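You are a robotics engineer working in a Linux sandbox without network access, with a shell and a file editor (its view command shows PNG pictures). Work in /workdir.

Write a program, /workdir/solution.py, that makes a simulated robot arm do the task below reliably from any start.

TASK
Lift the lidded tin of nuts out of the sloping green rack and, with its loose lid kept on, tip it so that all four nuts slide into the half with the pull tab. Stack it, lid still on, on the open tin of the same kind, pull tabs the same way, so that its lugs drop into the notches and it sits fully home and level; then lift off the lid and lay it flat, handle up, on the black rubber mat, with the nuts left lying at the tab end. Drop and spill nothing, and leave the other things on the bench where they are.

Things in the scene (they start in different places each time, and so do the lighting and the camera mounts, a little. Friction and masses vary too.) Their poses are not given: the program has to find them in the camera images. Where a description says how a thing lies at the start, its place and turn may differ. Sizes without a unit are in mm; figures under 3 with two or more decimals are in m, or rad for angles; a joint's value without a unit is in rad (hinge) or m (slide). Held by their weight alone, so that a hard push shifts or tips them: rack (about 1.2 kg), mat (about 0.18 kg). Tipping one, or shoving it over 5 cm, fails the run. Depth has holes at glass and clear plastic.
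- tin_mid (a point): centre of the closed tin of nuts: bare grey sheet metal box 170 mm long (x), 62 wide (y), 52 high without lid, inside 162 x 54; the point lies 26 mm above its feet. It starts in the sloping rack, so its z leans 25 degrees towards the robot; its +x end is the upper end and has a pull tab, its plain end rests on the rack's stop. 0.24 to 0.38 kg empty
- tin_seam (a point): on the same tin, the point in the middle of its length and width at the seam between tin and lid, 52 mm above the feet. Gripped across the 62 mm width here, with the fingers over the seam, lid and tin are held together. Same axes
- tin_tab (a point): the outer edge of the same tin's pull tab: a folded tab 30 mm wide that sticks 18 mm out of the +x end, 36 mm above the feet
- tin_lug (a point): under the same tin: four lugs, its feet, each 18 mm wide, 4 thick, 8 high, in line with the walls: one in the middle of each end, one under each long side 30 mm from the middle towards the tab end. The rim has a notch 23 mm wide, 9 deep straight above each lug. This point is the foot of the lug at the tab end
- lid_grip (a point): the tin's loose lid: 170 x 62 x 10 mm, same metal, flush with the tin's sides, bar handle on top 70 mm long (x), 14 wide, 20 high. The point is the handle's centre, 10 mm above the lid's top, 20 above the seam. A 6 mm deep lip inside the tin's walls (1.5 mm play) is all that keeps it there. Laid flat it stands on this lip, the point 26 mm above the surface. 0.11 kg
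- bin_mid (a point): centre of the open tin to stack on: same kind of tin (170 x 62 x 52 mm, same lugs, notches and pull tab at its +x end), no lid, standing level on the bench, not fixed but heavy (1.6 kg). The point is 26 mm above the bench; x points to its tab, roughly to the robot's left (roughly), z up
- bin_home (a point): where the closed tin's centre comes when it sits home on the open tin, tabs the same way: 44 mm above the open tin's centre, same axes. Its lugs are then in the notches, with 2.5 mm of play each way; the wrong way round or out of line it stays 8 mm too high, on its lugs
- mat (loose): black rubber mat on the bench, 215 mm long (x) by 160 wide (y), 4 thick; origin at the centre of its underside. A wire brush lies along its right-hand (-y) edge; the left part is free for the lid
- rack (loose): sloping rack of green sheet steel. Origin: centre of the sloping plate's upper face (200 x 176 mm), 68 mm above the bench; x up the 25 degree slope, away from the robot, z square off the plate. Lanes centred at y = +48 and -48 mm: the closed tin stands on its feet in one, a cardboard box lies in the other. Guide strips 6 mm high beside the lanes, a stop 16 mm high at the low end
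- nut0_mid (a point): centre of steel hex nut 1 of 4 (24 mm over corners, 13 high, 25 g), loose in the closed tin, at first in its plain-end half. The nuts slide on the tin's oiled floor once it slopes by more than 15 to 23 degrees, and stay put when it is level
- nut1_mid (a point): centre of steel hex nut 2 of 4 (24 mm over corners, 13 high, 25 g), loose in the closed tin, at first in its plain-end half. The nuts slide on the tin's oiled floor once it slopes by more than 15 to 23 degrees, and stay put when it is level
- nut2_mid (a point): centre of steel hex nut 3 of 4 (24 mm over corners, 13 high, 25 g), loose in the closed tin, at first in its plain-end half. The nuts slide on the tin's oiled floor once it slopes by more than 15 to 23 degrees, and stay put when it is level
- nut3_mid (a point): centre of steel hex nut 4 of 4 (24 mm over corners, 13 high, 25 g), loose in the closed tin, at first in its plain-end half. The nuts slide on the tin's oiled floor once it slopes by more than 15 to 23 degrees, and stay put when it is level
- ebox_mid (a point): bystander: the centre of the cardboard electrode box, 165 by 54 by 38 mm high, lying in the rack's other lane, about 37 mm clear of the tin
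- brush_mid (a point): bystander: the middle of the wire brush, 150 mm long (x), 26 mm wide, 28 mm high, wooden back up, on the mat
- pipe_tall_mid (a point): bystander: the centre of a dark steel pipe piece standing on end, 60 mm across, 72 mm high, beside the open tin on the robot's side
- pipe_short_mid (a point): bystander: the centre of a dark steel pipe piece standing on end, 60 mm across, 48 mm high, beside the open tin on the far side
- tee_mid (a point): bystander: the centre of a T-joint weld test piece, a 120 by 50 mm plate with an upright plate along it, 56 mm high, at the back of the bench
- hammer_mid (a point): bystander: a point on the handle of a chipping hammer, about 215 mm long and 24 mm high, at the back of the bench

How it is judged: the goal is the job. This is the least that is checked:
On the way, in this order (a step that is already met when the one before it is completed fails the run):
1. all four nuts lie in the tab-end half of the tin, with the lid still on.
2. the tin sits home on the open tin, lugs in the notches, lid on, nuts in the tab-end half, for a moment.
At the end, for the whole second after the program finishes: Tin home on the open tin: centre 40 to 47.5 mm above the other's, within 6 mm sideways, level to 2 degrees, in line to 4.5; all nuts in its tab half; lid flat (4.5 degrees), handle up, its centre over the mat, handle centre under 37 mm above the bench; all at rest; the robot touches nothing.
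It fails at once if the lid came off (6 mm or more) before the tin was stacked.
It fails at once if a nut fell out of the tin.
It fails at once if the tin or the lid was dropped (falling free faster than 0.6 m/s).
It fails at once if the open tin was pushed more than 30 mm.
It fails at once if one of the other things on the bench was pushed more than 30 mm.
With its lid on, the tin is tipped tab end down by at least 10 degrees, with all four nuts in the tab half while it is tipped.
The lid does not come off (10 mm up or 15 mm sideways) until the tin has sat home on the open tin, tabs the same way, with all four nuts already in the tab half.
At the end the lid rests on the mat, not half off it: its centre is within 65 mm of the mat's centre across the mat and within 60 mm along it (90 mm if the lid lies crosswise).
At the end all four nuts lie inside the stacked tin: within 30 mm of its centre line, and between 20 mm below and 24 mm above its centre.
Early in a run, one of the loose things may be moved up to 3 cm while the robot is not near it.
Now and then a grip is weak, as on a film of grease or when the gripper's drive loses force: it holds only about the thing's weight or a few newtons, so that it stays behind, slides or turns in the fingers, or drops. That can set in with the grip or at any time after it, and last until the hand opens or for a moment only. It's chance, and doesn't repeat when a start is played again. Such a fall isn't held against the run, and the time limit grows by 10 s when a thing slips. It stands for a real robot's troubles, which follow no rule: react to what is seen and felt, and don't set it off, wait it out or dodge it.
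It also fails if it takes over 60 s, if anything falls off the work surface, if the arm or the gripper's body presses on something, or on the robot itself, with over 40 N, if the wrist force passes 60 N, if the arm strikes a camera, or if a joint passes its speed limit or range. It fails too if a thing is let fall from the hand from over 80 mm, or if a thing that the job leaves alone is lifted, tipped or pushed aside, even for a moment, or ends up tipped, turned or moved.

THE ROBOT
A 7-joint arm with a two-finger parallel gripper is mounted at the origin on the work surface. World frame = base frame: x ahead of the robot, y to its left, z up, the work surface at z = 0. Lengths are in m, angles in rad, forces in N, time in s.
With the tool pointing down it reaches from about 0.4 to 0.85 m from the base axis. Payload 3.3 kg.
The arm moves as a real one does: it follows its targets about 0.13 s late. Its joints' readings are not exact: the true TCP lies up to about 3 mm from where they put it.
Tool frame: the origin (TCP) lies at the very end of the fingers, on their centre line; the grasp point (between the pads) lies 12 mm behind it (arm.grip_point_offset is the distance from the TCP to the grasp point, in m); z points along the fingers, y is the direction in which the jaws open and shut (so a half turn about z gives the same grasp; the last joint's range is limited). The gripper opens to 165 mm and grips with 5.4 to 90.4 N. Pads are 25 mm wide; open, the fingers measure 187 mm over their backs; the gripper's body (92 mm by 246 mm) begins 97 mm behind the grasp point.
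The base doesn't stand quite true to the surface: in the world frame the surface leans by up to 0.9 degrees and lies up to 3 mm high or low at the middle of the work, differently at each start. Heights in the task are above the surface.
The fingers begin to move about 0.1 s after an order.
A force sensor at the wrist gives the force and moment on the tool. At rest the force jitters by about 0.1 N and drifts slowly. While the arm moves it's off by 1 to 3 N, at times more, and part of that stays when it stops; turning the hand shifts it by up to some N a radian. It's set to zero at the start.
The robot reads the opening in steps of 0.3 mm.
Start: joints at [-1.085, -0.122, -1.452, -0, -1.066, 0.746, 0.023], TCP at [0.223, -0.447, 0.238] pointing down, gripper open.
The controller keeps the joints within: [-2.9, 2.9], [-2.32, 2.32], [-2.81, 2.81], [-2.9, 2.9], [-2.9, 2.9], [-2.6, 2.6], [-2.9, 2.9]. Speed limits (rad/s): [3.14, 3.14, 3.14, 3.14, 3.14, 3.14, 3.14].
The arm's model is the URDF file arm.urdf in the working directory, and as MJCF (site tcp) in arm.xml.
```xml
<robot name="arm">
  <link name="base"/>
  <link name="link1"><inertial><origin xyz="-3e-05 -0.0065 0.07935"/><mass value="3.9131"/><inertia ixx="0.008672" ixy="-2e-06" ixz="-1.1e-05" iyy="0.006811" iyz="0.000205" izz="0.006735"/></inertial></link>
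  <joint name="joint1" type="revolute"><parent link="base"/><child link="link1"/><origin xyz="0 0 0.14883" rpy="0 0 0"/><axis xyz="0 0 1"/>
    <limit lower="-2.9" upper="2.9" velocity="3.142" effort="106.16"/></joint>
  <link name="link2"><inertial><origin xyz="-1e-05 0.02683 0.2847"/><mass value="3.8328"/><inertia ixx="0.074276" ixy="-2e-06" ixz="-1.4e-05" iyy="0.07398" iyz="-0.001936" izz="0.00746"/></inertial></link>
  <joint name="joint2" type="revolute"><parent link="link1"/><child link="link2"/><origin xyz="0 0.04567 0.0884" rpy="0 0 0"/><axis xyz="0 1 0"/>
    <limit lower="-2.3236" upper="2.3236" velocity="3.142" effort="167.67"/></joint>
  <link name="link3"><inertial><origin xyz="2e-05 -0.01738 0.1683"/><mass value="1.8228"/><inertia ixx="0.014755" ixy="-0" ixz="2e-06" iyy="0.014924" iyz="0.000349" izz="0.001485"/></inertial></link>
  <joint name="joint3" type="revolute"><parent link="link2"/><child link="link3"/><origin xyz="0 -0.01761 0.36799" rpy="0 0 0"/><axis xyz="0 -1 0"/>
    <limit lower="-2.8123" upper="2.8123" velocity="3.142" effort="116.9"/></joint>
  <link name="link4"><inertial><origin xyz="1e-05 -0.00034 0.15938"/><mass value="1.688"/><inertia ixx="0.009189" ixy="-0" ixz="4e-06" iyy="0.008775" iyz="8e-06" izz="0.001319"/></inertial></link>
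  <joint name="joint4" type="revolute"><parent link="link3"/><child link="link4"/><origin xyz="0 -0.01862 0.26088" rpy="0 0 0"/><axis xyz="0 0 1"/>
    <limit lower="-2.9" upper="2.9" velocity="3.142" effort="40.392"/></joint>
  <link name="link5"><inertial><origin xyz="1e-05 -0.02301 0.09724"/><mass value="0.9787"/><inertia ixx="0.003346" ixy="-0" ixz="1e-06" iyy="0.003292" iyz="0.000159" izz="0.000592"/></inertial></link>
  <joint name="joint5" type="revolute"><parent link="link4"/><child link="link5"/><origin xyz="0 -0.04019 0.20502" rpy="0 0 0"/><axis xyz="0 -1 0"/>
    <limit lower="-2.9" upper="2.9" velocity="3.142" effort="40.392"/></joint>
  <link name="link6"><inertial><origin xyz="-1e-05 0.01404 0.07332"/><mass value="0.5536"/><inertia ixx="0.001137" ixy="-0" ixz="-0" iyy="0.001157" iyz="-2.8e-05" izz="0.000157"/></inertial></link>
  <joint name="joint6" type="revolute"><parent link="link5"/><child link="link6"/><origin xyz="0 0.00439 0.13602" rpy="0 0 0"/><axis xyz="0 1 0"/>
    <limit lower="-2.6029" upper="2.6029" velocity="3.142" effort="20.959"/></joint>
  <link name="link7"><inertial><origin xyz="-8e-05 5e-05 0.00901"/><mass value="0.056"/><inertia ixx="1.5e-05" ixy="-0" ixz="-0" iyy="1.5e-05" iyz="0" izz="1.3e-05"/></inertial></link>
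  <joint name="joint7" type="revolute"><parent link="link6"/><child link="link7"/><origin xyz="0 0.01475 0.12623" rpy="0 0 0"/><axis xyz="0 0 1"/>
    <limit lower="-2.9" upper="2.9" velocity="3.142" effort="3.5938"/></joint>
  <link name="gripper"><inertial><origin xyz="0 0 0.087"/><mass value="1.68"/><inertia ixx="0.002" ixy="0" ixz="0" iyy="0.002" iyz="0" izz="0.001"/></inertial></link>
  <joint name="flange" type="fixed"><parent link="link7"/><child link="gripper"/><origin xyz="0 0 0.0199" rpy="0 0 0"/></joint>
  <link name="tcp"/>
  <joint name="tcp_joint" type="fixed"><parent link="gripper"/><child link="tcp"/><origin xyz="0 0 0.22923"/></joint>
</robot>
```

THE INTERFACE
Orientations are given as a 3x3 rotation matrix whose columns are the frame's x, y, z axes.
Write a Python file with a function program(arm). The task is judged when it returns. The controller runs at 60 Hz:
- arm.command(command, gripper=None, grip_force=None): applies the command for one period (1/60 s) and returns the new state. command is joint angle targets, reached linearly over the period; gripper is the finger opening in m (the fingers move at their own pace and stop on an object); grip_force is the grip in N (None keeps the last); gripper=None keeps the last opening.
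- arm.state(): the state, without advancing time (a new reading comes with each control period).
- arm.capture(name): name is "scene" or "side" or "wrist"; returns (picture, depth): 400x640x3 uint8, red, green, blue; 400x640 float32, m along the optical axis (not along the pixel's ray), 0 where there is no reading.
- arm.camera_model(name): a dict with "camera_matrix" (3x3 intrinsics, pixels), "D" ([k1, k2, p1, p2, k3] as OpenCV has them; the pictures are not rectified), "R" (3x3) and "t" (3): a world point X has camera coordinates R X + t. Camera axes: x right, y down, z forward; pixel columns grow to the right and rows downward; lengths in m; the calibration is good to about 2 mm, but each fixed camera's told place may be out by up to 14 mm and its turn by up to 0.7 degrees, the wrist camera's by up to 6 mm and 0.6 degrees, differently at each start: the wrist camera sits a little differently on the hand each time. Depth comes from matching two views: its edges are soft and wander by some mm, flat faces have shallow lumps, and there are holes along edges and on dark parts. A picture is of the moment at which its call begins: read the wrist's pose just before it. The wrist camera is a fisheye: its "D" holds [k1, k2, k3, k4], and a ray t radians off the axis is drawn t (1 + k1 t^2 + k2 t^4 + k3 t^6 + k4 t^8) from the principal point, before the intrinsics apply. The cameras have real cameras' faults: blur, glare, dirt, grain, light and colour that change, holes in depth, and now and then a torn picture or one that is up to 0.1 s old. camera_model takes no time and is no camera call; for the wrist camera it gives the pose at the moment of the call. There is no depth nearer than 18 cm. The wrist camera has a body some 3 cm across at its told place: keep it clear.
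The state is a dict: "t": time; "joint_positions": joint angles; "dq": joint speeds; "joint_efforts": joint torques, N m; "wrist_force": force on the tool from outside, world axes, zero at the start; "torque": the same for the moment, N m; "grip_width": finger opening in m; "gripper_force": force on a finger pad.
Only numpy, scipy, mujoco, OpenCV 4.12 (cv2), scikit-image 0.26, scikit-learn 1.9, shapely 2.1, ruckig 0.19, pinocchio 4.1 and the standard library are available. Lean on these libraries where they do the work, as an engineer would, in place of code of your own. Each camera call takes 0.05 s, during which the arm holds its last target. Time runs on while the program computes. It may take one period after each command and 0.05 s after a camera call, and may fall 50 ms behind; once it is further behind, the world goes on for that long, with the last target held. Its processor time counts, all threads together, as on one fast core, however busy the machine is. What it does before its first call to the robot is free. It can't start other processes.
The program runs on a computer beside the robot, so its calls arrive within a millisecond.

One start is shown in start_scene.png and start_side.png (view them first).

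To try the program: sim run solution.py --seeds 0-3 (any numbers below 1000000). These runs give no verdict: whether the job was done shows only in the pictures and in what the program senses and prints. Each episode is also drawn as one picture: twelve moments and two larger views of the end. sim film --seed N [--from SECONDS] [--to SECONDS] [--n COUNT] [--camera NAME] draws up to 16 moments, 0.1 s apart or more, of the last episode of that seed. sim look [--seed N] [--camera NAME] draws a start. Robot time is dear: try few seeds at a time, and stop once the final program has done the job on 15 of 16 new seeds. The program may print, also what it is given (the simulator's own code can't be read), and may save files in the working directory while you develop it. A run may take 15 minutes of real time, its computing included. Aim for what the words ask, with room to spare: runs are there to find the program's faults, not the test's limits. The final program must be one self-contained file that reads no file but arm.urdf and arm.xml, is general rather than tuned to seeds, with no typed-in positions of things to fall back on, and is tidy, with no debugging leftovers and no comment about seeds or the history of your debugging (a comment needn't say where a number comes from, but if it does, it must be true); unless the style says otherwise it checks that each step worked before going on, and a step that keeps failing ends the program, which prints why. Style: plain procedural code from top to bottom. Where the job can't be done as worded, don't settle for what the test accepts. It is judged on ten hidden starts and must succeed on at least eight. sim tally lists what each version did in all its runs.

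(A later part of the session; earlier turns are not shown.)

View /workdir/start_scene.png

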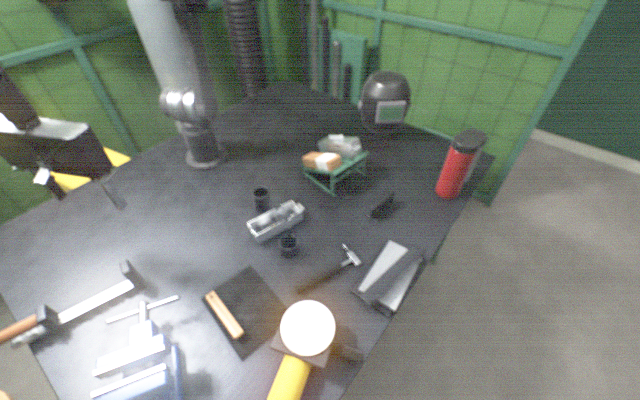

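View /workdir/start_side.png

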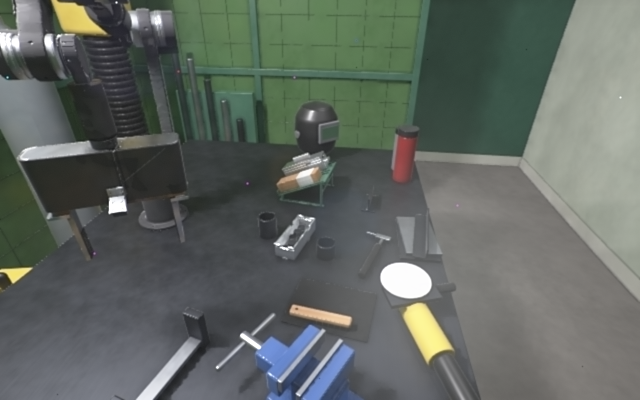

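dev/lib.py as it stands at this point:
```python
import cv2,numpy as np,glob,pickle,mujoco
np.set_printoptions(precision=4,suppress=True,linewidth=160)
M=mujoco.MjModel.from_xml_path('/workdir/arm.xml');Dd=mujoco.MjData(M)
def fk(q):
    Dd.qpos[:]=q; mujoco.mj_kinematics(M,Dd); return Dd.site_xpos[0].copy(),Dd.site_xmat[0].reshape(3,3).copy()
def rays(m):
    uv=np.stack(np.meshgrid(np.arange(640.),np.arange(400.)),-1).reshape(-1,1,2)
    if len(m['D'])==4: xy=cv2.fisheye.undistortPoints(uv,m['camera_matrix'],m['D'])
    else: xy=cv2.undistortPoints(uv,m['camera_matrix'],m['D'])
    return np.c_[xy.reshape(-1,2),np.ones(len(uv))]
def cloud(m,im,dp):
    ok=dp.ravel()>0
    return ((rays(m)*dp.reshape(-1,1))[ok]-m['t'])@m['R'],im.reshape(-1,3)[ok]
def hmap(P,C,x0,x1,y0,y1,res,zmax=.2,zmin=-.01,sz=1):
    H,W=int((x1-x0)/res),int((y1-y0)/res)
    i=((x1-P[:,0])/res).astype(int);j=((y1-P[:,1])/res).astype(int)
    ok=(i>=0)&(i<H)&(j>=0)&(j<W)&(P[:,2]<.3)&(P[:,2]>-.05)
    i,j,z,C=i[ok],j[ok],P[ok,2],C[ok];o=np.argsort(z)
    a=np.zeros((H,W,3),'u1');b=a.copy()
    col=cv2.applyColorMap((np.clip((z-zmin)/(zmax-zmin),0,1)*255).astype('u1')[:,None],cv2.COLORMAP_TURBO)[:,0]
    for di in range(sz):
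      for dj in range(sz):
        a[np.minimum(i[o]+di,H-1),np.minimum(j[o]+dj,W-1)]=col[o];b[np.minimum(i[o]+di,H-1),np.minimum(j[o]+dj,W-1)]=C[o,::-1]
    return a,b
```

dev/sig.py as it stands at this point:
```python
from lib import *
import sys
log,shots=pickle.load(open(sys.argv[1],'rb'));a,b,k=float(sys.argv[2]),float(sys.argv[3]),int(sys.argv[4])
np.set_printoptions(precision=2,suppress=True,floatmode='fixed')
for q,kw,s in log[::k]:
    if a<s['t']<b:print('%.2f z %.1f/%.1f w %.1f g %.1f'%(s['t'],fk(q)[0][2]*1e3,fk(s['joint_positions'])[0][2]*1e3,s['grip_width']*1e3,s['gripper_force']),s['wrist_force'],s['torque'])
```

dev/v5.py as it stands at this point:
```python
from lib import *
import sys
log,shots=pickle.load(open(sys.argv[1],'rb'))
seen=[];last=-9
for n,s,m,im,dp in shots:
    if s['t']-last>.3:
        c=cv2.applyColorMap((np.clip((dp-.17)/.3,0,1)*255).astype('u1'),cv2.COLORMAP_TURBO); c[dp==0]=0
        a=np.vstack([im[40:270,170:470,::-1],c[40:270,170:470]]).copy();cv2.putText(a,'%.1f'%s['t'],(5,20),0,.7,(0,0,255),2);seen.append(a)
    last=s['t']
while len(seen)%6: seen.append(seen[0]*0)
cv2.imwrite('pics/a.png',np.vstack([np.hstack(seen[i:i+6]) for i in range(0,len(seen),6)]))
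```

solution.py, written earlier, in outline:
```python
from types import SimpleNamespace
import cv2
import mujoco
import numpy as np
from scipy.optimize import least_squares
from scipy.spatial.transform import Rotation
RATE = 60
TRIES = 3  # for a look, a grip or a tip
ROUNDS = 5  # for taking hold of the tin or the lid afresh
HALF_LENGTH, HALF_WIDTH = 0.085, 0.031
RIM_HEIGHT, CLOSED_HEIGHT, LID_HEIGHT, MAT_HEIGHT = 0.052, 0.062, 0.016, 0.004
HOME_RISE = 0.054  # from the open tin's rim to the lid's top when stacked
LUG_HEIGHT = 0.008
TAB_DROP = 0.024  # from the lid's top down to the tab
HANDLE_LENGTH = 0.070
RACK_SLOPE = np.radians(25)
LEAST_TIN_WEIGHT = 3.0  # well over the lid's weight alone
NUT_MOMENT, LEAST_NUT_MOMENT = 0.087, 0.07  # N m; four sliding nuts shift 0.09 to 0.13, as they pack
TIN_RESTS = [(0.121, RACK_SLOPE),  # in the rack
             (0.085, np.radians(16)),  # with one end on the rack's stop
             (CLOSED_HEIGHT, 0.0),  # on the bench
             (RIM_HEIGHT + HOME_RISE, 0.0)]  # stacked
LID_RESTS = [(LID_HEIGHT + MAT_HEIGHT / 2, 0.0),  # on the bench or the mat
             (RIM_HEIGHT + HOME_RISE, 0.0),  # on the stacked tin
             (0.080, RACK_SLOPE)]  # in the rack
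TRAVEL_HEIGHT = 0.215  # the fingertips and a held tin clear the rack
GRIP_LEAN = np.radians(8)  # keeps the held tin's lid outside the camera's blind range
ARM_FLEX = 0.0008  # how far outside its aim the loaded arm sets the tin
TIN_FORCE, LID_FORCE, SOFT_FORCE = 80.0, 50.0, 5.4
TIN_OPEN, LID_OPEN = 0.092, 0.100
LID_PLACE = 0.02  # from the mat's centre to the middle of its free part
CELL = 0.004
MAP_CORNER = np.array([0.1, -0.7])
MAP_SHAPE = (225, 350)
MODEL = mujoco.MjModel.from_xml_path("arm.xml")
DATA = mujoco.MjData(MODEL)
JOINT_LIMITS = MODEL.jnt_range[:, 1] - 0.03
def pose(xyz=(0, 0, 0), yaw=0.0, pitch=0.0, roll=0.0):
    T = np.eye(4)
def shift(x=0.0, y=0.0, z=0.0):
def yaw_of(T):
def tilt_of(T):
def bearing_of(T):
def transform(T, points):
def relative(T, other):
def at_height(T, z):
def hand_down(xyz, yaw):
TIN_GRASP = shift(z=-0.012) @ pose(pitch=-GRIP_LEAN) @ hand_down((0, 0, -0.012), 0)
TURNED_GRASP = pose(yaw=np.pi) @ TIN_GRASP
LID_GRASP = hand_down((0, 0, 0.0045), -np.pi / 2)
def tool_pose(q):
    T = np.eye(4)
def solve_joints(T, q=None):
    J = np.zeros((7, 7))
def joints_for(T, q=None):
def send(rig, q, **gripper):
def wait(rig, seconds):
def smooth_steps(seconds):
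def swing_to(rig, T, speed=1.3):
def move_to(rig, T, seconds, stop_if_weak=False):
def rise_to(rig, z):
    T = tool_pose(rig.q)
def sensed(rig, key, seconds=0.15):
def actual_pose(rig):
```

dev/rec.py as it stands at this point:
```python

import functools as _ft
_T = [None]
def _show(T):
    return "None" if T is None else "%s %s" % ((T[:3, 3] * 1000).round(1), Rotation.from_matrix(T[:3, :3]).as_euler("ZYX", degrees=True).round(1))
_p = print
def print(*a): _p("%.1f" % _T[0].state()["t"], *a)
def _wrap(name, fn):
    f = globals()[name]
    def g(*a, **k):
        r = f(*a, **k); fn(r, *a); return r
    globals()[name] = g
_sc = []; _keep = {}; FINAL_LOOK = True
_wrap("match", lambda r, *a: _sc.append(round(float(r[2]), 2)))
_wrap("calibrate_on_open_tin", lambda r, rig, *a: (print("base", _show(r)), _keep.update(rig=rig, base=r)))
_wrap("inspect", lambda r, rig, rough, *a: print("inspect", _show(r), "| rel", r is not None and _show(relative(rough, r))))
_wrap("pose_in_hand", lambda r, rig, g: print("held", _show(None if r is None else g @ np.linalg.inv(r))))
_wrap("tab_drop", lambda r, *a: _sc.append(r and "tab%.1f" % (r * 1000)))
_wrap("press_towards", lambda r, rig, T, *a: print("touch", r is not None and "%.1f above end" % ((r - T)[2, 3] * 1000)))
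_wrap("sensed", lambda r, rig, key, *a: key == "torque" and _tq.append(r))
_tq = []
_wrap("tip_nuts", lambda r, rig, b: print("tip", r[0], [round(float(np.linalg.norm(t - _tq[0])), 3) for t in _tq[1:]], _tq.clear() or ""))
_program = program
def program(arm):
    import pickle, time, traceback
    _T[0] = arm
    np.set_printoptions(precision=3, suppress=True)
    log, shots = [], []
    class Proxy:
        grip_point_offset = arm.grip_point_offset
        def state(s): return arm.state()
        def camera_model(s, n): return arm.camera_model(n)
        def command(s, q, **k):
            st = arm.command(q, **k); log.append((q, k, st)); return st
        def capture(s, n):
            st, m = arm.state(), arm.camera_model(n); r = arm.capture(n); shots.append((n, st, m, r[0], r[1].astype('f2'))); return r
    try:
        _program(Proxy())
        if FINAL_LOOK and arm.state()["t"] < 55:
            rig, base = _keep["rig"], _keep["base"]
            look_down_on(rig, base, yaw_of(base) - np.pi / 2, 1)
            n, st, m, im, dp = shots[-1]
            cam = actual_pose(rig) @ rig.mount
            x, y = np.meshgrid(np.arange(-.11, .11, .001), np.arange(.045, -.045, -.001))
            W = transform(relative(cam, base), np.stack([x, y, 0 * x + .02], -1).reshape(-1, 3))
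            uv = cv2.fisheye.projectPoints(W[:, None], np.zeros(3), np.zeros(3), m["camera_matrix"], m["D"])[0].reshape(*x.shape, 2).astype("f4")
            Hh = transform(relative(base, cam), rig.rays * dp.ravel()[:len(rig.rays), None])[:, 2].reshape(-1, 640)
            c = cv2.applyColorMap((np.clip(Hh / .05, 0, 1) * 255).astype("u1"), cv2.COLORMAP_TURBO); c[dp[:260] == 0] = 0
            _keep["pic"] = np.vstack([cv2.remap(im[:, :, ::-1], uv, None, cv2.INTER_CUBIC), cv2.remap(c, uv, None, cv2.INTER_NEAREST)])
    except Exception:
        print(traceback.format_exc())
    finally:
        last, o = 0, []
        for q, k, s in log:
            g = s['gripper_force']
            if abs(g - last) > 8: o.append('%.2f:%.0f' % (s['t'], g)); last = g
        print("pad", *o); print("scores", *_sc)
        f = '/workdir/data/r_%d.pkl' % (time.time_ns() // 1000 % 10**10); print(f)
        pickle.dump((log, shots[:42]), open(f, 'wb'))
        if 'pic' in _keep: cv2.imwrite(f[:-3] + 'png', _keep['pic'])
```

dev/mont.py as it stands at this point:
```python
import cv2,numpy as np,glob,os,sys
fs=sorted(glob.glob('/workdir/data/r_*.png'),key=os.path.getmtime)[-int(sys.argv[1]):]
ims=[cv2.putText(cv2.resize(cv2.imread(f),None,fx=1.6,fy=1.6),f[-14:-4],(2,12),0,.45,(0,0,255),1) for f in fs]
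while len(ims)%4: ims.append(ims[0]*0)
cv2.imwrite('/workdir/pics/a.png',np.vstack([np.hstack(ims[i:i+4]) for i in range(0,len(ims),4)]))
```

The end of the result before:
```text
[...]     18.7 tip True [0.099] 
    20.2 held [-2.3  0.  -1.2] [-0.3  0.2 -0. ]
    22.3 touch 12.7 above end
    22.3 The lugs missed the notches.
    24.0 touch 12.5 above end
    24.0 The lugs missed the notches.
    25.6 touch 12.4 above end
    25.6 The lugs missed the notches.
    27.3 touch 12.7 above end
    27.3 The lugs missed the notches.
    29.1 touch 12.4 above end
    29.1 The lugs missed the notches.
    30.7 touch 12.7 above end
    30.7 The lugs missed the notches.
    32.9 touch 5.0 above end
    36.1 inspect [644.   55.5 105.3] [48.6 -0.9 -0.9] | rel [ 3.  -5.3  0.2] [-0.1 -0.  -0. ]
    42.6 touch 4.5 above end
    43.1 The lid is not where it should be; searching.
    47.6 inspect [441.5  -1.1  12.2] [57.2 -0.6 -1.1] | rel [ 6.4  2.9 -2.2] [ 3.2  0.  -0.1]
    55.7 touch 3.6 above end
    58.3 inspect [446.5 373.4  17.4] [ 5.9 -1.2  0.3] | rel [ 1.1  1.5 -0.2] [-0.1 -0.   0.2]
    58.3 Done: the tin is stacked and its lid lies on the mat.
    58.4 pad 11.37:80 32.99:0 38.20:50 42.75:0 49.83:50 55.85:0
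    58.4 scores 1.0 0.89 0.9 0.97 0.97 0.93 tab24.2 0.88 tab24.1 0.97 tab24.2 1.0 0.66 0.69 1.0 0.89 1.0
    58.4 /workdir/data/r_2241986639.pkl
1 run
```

```bash
cd /workdir; cat > dev/fD.py <<'E'

_seat = seat
def seat(rig, home, held):
    ok = _seat(rig, home, held)
    T0 = shift(z=0.002) @ tool_pose(rig.q)
    move_to(rig, T0, 0.4)
    res = []
    for ax in 0, 1:
        for sg in 1, -1:
            wait(rig, 0.3); f0 = sensed(rig, "wrist_force"); u = home[:3, ax] * sg; hit = np.nan
            for d in np.arange(0, 0.010, 0.008 / RATE):
                st = send(rig, joints_for(pose(u * d) @ T0, rig.q))
                if (st["wrist_force"] - f0) @ u < -4:
                    hit = (actual_pose(rig) @ np.linalg.inv(held) - home)[:3, 3] @ home[:3, ax]; break
            res.append(hit * 1000); move_to(rig, T0, 0.3)
    c = np.array(res).reshape(2, 2).mean(1)
    b = bearing_of(home); w = home[:2, :2] @ c
    print("PLAY", np.array(res), "centre", c, "radial %.2f tangential %.2f" % (w @ [np.cos(b), np.sin(b)], w @ [-np.sin(b), np.cos(b)]))
    move_to(rig, shift(z=-0.002) @ T0, 0.4); wait(rig, 0.2)
    return ok
def lay_lid(rig, lid, mat): _keep["pic"] = None; _keep.pop("pic")
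E
cat solution.py dev/fD.py dev/rec.py | sed 's/FINAL_LOOK = True/FINAL_LOOK = False/' > dev/runD.py; sim run dev/runD.py --seeds 3-3 | grep -E "seed|PLAY|held|inspect|base|pad|miss|tip";  sim run dev/runD.py --seeds 117-121 | grep -E "^seed.*ran|PLAY|held|inspect|base|pad|miss|tip|Stop|Error"
```

```text
seed 3: ran (36.55 s, 0.42 s of it while the program computed)
    7.8 base [639.2  56.7  51.1] [48.6 -0.8 -0.9]
    9.4 inspect [ 491.3 -223.7  114.5] [ 26.5 -25.8  -0.4] | rel [ 1.9  2.6 -6.9] [2.2 0.1 0.8]
    18.8 tip True [0.1] 
    20.3 held [-2.2  0.  -0.8] [-0.   0.2  0. ]
    31.4 PLAY [nan nan nan nan] centre [nan nan] radial nan tangential nan
    35.2 inspect [639.7  55.  105.3] [48.3 -0.8 -0.9] | rel [-0.1 -2.4  0.2] [-0.3  0.1 -0. ]
    35.2 pad 11.49:80 32.11:0
seed 3 drawn, picture: /workdir/pics/film_36_3.png
seed 117: ran (37.64 s, 0.19 s of it while the program computed)
    7.5 base [ 593.4 -379.5   45.7] [77.2 -0.2 -0. ]
    9.6 inspect [472.2 211.6 120.4] [  7.5 -25.4   0.5] | rel [3.1 3.6 4.9] [-0.4  0.1  0.2]
    19.1 tip True [0.105] 
    21.6 held [-0.3  0.   1.3] [ 0.   0.1 -0. ]
    32.6 PLAY [nan nan nan nan] centre [nan nan] radial nan tangential nan
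    36.3 inspect [ 593.9 -381.6  100.5] [76.7 -0.1 -0. ] | rel [-1.7 -1.   0.8] [-0.5  0.1  0. ]
    36.3 pad 11.70:80 33.27:0
seed 118: ran (39.66 s, 0.23 s of it while the program computed)
    7.6 base [ 606.2 -228.4   47.9] [135.8   0.2  -0.3]
    9.7 inspect [462.8 319.4 119.6] [ 14.4 -25.8   0.2] | rel [-3.8  0.9  4. ] [-1.4 -0.7 -0.6]
    20.4 tip True [0.111] 
    23.7 held [-0.9 -0.   0.8] [-0.5  0.1 -0. ]
    34.7 PLAY [nan nan nan nan] centre [nan nan] radial nan tangential nan
    38.3 inspect [ 606.6 -229.6  101.9] [136.    0.2  -0.1] | rel [-1.3  0.3 -0.1] [ 0.1 -0.1  0.2]
    38.3 pad 11.82:80 12.02:62 12.03:45 12.07:36 12.20:0 13.00:80 35.42:0
seed 119: ran (36.59 s, 0.23 s of it while the program computed)
    7.6 base [625.2 267.7  51.5] [57.2 -0.3 -0.4]
    9.4 inspect [ 428.  -178.4  115.5] [ 14.9 -25.2   0.5] | rel [  7.8  -1.8 -11.7] [-1.  -0.1  0. ]
    18.9 tip True [0.1] 
    20.4 held [-1.9 -0.  -0.7] [-0.7  0.2 -0. ]
    31.4 PLAY [nan nan nan nan] centre [nan nan] radial nan tangential nan
    35.2 inspect [626.4 266.  105.6] [57.7 -0.5 -0.3] | rel [-0.4 -2.4  0.1] [ 0.5 -0.2  0.2]
    35.2 pad 11.57:80 32.13:0
seed 120: ran (37.51 s, 0.16 s of it while the program computed)
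    7.6 base [ 622.6 -277.9   49.7] [59.4  0.8 -0.1]
    9.9 inspect [494.1 281.  115.3] [ -6.2 -25.   -0.4] | rel [-0.9 -3.1  2.1] [-2.3  0.2 -0.8]
    19.4 tip True [0.097] 
    21.5 held [-2.2 -0.   1.8] [-0.3  0.2 -0. ]
    32.4 PLAY [nan nan nan nan] centre [nan nan] radial nan tangential nan
    36.1 inspect [ 622.9 -280.1  104.4] [59.   0.8 -0.4] | rel [-2.5 -1.5  0.7] [-0.3  0.  -0.3]
    36.1 pad 12.00:80 33.12:0
seed 121: ran (43.06 s, 0.17 s of it while the program computed)
    7.6 base [611.1 -32.4  49.5] [105.    0.1  -0.2]
    9.7 inspect [520.2 226.4 120.4] [  8.3 -25.2  -0. ] | rel [-6.8  3.5  2.9] [ 0.2 -0.   0.2]
    18.8 tip True [0.102] 
    21.3 held [-5.3  0.   1.1] [-0.6  0.1  0. ]
    23.3 The lugs missed the notches.
    25.0 The lugs missed the notches.
    26.6 The lugs missed the notches.
    28.1 The lugs missed the notches.
    38.0 PLAY [-0.045    nan    nan    nan] centre [nan nan] radial nan tangential nan
    41.7 inspect [612.3 -34.8 104.3] [105.7   0.   -0.2] | rel [-2.7 -0.7  0.8] [ 0.8 -0.  -0.1]
    41.7 pad 11.73:80 38.71:0
```

```bash
cd /workdir; ls -t data/r_*.pkl | head -6 > /tmp/l; cat > dev/v6.py <<'E'
from lib import *
rows=[]
for f in open('/tmp/l').read().split():
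    log,shots=pickle.load(open(f,'rb'))
    sel=[s for s in shots if s[1]['gripper_force']>70][-4:]
    r=[]
    for n,s,m,im,dp in sel:
        dp=dp.astype('f4');c=cv2.applyColorMap((np.clip((dp-.17)/.08,0,1)*255).astype('u1'),cv2.COLORMAP_TURBO); c[dp==0]=0
        r.append(c[135:205,280:380])
    r.append(im[135:205,280:380,::-1]);a=cv2.resize(np.hstack(r),None,fx=3,fy=3,interpolation=0);cv2.putText(a,'%s %.1f'%(f[-8:],s['t']),(0,14),0,.5,(255,255,255));rows.append(a)
cv2.imwrite('pics/a.png',np.vstack(rows))
E
python3 dev/v6.py; python3 dev/sig.py $(tail -1 /tmp/l) 23.5 31 9
```

View /workdir/pics/a.png

```text
23.52 z 84.3/81.9 w 61.7 g 80.0 [-0.71 -0.07 -6.21] [-0.34  0.34  0.00]
23.68 z 84.3/82.8 w 61.7 g 80.0 [-0.77 -0.20 -5.90] [-0.36  0.34  0.01]
23.82 z 84.3/83.2 w 61.7 g 80.0 [-0.76 -0.11 -5.73] [-0.36  0.34 -0.02]
23.98 z 84.3/83.5 w 61.7 g 80.0 [-1.17 -0.20 -5.79] [-0.35  0.36  0.00]
24.12 z 84.3/84.5 w 61.7 g 80.0 [-0.87  0.09 -5.92] [-0.37  0.35 -0.02]
24.27 z 84.3/85.0 w 61.7 g 80.0 [-2.43 -0.50 -5.73] [-0.54  0.68  0.06]
24.43 z 84.3/84.6 w 61.7 g 80.0 [-3.18 -0.72 -4.91] [-0.55  0.89  0.16]
24.57 z 84.3/84.3 w 61.7 g 80.0 [-3.34 -2.52 -5.05] [-0.97  0.90  0.06]
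24.73 z 84.4/84.3 w 61.7 g 80.0 [-2.90 -3.00 -5.41] [-1.04  0.86 -0.03]
24.88 z 84.4/84.3 w 61.7 g 80.0 [-2.46 -2.92 -5.65] [-1.09  0.79 -0.04]
25.02 z 84.4/84.2 w 61.7 g 80.0 [-2.02 -2.47 -5.82] [-1.10  0.73 -0.04]
25.18 z 84.4/84.3 w 61.7 g 80.0 [-2.04 -2.29 -6.14] [-1.07  0.71 -0.04]
25.32 z 84.3/85.0 w 61.7 g 80.0 [-0.61 -0.77 -5.47] [-0.54  0.40 -0.01]
25.48 z 84.3/85.5 w 61.7 g 80.0 [-0.83 -0.41 -5.37] [-0.36  0.40 -0.01]
25.62 z 84.3/85.1 w 61.7 g 80.0 [ 0.25 -0.24 -5.59] [-0.25  0.12 -0.02]
25.77 z 84.3/85.0 w 61.7 g 80.0 [ 0.46  2.67 -5.32] [ 0.43 -0.08  0.04]
25.93 z 84.3/84.9 w 61.7 g 80.0 [ 0.87  2.38 -5.17] [ 0.44 -0.10  0.03]
26.07 z 84.2/84.6 w 61.7 g 80.0 [ 0.32  2.61 -5.88] [ 0.42 -0.10  0.03]
26.23 z 84.2/84.5 w 61.7 g 80.0 [ 0.79  2.59 -5.53] [ 0.41 -0.09  0.05]
26.38 z 84.2/84.5 w 61.7 g 80.0 [ 1.51  1.97 -5.58] [ 0.35 -0.24  0.01]
26.52 z 84.2/84.5 w 61.7 g 80.0 [ 1.33  1.94 -5.71] [ 0.23 -0.34 -0.01]
26.68 z 84.2/84.4 w 61.7 g 80.0 [ 1.87  1.90 -5.35] [ 0.21 -0.38 -0.01]
26.82 z 84.2/84.3 w 61.7 g 80.0 [ 1.72  1.66 -4.99] [ 0.27 -0.36 -0.00]
26.98 z 84.1/84.3 w 61.7 g 80.0 [ 1.62  1.91 -4.89] [ 0.34 -0.33 -0.03]
27.12 z 84.1/84.1 w 61.7 g 80.0 [ 1.47  1.95 -5.00] [ 0.29 -0.33 -0.02]
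27.27 z 84.2/84.0 w 61.7 g 80.0 [ 0.49  0.16 -4.66] [-0.17 -0.12 -0.03]
27.43 z 84.3/82.1 w 61.7 g 80.0 [-1.47 -0.28 -7.11] [-0.38  0.39 -0.00]
27.57 z 84.3/82.6 w 61.7 g 80.0 [-2.04 -1.24 -7.05] [-0.56  0.68 -0.01]
27.73 z 84.3/83.5 w 61.7 g 80.0 [-1.02 -2.06 -5.36] [-0.40  0.52  0.01]
27.88 z 84.3/83.6 w 61.7 g 80.0 [-2.31 -3.46 -6.42] [-1.15  0.78 -0.04]
28.02 z 84.2/83.7 w 61.7 g 80.0 [-2.53 -3.10 -6.67] [-1.11  0.74 -0.04]
28.18 z 84.2/83.9 w 61.7 g 80.0 [-1.91 -2.91 -6.91] [-1.11  0.74 -0.05]
28.32 z 84.2/84.7 w 61.7 g 80.0 [-2.04 -2.80 -6.23] [-1.05  0.76 -0.03]
28.48 z 84.2/85.0 w 61.7 g 80.0 [-1.76 -2.09 -6.01] [-0.92  0.63 -0.05]
28.62 z 84.2/84.8 w 61.7 g 80.0 [-0.99 -1.39 -6.10] [-0.67  0.50 -0.03]
28.77 z 84.1/84.9 w 61.7 g 80.0 [ 0.67 -3.10 -6.46] [-1.25  0.05 -0.05]
28.93 z 84.1/84.9 w 61.7 g 80.0 [ 1.07 -2.61 -6.53] [-1.06 -0.11 -0.13]
29.07 z 84.1/84.9 w 61.7 g 80.0 [ 1.02 -2.93 -5.84] [-1.09 -0.11 -0.17]
29.23 z 84.2/84.8 w 61.7 g 80.0 [ 1.74 -1.53 -6.03] [-0.75 -0.34 -0.13]
29.38 z 84.3/83.5 w 61.7 g 80.0 [ 0.84 -0.74 -5.06] [-0.47 -0.05 -0.16]
29.52 z 84.3/83.0 w 61.7 g 80.0 [-0.78 -0.27 -5.90] [-0.34  0.29 -0.01]
29.68 z 84.3/83.8 w 61.7 g 80.0 [-0.63  0.20 -5.61] [-0.26  0.44 -0.06]
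29.82 z 84.3/83.7 w 61.7 g 80.0 [-1.61 -0.12 -6.00] [-0.32  0.49 -0.02]
29.98 z 84.3/83.8 w 61.7 g 80.0 [-2.14  1.77 -5.24] [ 0.26  0.75 -0.00]
30.12 z 84.3/83.8 w 61.7 g 80.0 [-2.62  1.69 -5.22] [0.25 0.94 0.14]
30.27 z 84.3/83.9 w 61.7 g 80.0 [-3.20  1.29 -6.34] [0.14 0.94 0.14]
30.43 z 84.3/84.0 w 61.7 g 80.0 [-2.40  1.15 -6.68] [0.18 0.90 0.16]
30.57 z 84.4/84.1 w 61.7 g 80.0 [-2.84  1.30 -6.71] [0.18 0.94 0.15]
30.73 z 84.4/84.2 w 61.7 g 80.0 [-2.97  1.60 -6.24] [0.19 0.95 0.13]
30.88 z 84.4/84.3 w 61.7 g 80.0 [-2.84  1.64 -6.34] [0.16 0.97 0.15]
```

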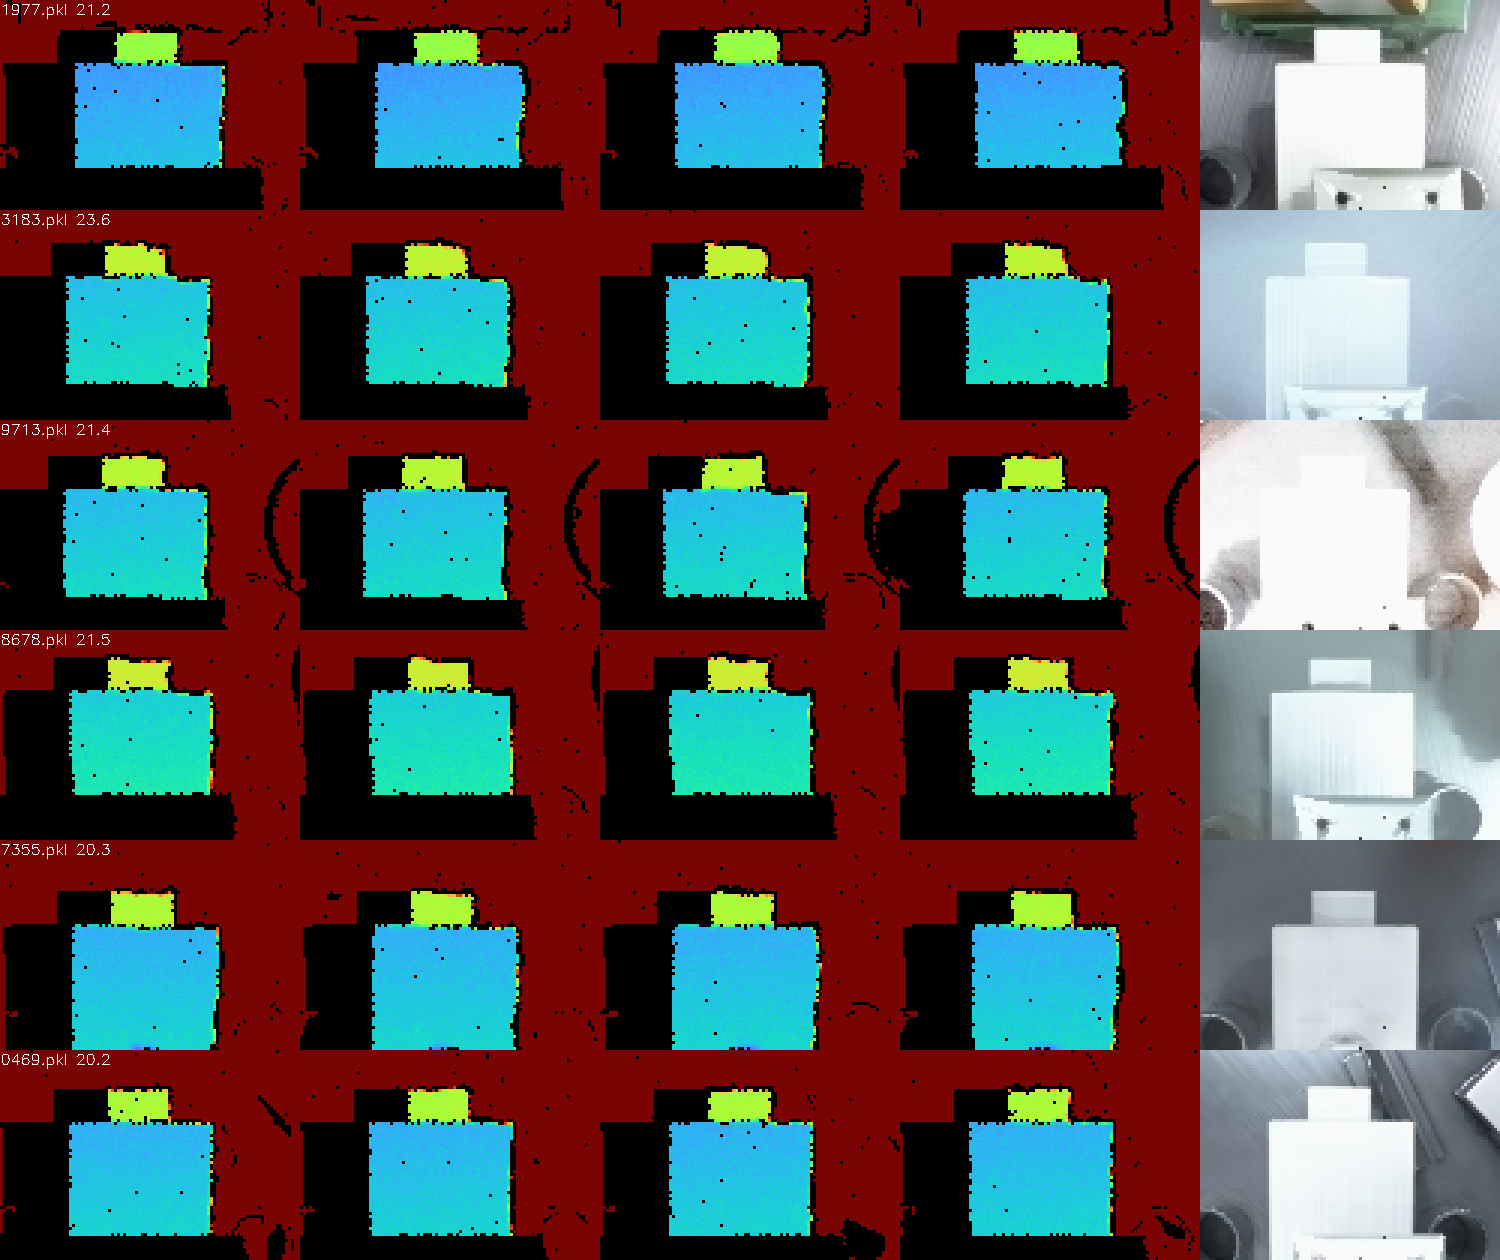

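```bash
cd /workdir; cat > dev/rp.py <<'E'
import sys;sys.path.insert(0,'/workdir')
from lib import *
import solution as S
from solution import *
def show(T): return "None" if T is None else "%s %s" % ((T[:3, 3] * 1000).round(1), Rotation.from_matrix(T[:3, :3]).as_euler("ZYX", degrees=True).round(2))
class Fake:
    def __init__(s,shots): s.shots=shots;s.i=0;s.last=shots[0];s.pending=True
    def state(s): return (s.shots[min(s.i,len(s.shots)-1)] if s.pending else s.last)[1]
    def camera_model(s,n): return s.shots[0][2]
    def capture(s,n):
        s.last=s.shots[s.i];s.i+=1
        s.pending=s.i<len(s.shots) and s.shots[s.i][1]['t']-s.last[1]['t']<.08
        return s.last[3],s.last[4].astype('f4')
    def command(s,*a,**k): s.pending=True;return s.last[1]
def start(f):
    log,shots=pickle.load(open(f,'rb'));a=Fake(shots);rig=set_up(a)
    tin,base,mat=survey(rig);m0=rig.mount.copy();calibrate_on_fingertip(rig)
    return rig,tin,base,mat,m0
if __name__=='__main__':
  fo=S.fit_open_tin
  def f2(rig,cl,r):
    T=fo(rig,cl,r);print('  view',show(T),[(relative(T,fo(rig,[c],r))[:2,3]*1000).round(1) for c in cl]);return T
  S.fit_open_tin=f2
  for f in sys.argv[1:]:
    print(f);rig,tin,base,mat,m0=start(f);base=calibrate_on_open_tin(rig,base);print('  corr',show(rig.mount@np.linalg.inv(m0)))
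    sh=[s for s in rig.arm.shots if s[1]['gripper_force']>70][-4:]
    rig.arm.shots=sh;rig.arm.i=0;cl=look(rig,4);ex=actual_pose(rig)@np.linalg.inv(TIN_GRASP);T=fit_lid(cl,ex);print('  hand',show(relative(ex,T)))
    L=transform(np.linalg.inv(T),np.vstack(cl));t=L[(abs(L[:,1])<.011)&(abs(L[:,2]+.024)<.004)&(L[:,0]>.09)&(L[:,0]<.12)];print('  tab end',np.percentile(t[:,0],[90,97])*1000)
    n,s,m,im,dp=sh[-1];P=cloud(m,im,dp.astype('f4'))[0];p,R=fk(s['joint_positions'])
E
python3 dev/rp.py $(cat /tmp/l); python3 dev/v5.py $(head -1 /tmp/l)
```

View /workdir/pics/a.png

```text
data/r_2559071977.pkl
  view [607.8 -35.5  50. ] [104.95   0.14  -0.1 ] [array([ 0. , -0.1]), array([ 0.1, -0.3]), array([0.3, 0.1]), array([-0.1,  0.3])]
  view [614.3 -29.2  49.2] [105.    -0.01  -0.21] [array([0.4, 0.1]), array([0.1, 0. ]), array([ 0.1, -0.1]), array([-0.5,  0.1])]
  corr [3.1 3.  1.5] [ 0.    0.09 -0.03]
  hand [-4.4  1.4  1.3] [-1.17  0.03  0.74]
  tab end [101.7623 102.8232]
data/r_2461253183.pkl
  view [ 607.9 -226.9   47.8] [135.78  -0.05  -0.62] [array([-0.3, -0.2]), array([0.5, 0. ]), array([-0.7,  0.1]), array([0.3, 0.1])]
  view [ 604.5 -229.9   47. ] [135.89   0.49  -0.03] [array([-0.3, -0.2]), array([ 0.1, -0.2]), array([-0.2,  0.3]), array([ 0.3, -0. ])]
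  corr [-0.9 -1.5 -1.4] [-0.   -0.38 -0.13]
  hand [-0.9  1.4  1.1] [-0.93  0.13  0.95]
  tab end [101.2425 102.7623]
data/r_2452739713.pkl
  view [ 624.9 -279.7   50.1] [59.32  1.07 -0.22] [array([0.9, 0.2]), array([-0.1,  0.1]), array([-0.6, -0.2]), array([-0. , -0.1])]
  view [ 620.3 -276.1   49.4] [59.4   0.57 -0.05] [array([0.1, 0.1]), array([-0.6, -0.1]), array([ 1. , -0.2]), array([0.2, 0. ])]
  corr [-0.  -2.7 -1.7] [0.   0.26 0.06]
  hand [-2.3  1.2  1.4] [-0.6   0.21  0.9 ]
  tab end [101.2876 101.7295]
data/r_2452198678.pkl
  view [ 591.4 -380.3   46.2] [77.09 -0.27  0.25] [array([-0.1,  0. ]), array([-0.1,  0.1]), array([-0.2, -0.2]), array([ 0.1, -0. ])]
  view [ 595.4 -378.8   45.4] [77.22 -0.17 -0.3 ] [array([-0. , -0.1]), array([ 0.1, -0.2]), array([0.2, 0.1]), array([-0.3,  0.1])]
  corr [ 1.6  0.5 -4.9] [ 0.    0.04 -0.28]
  hand [-0.4  0.7  1.4] [0.06 0.07 0.52]
  tab end [101.0738 102.3302]
data/r_2449907355.pkl
  view [619.5 274.9  51.4] [57.13 -0.36  0.01] [array([0.2, 0.1]), array([-0. , -0.1]), array([0.2, 0.1]), array([-0.5, -0.1])]
  view [631.  260.6  50.6] [57.21 -0.32 -0.9 ] [array([ 0.2, -0. ]), array([0.1, 0. ]), array([-0.6, -0.2]), array([0.5, 0.2])]
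  corr [-7.8  1.8  4.5] [ 0.   -0.39 -0.24]
  hand [-1.9  2.3 -0.6] [-1.37  0.16  0.27]
  tab end [100.6315 101.9479]
data/r_2353850469.pkl
  view [640.   58.6  51.1] [48.71 -1.18 -0.91] [array([ 0.5, -0.4]), array([ 0., -0.]), array([-0.1,  0.2]), array([-0.4,  0.1])]
  view [638.3  54.7  50.3] [48.48 -0.43 -0.89] [array([0. , 0.1]), array([0.4, 0.1]), array([-0.2, -0. ]), array([ 0. , -0.1])]
  corr [-1.1 -0.2  3. ] [ 0.   -0.25  0.28]
  hand [-2.1  0.6 -0.9] [-0.03  0.22  0.17]
  tab end [100.9169 101.402 ]
```

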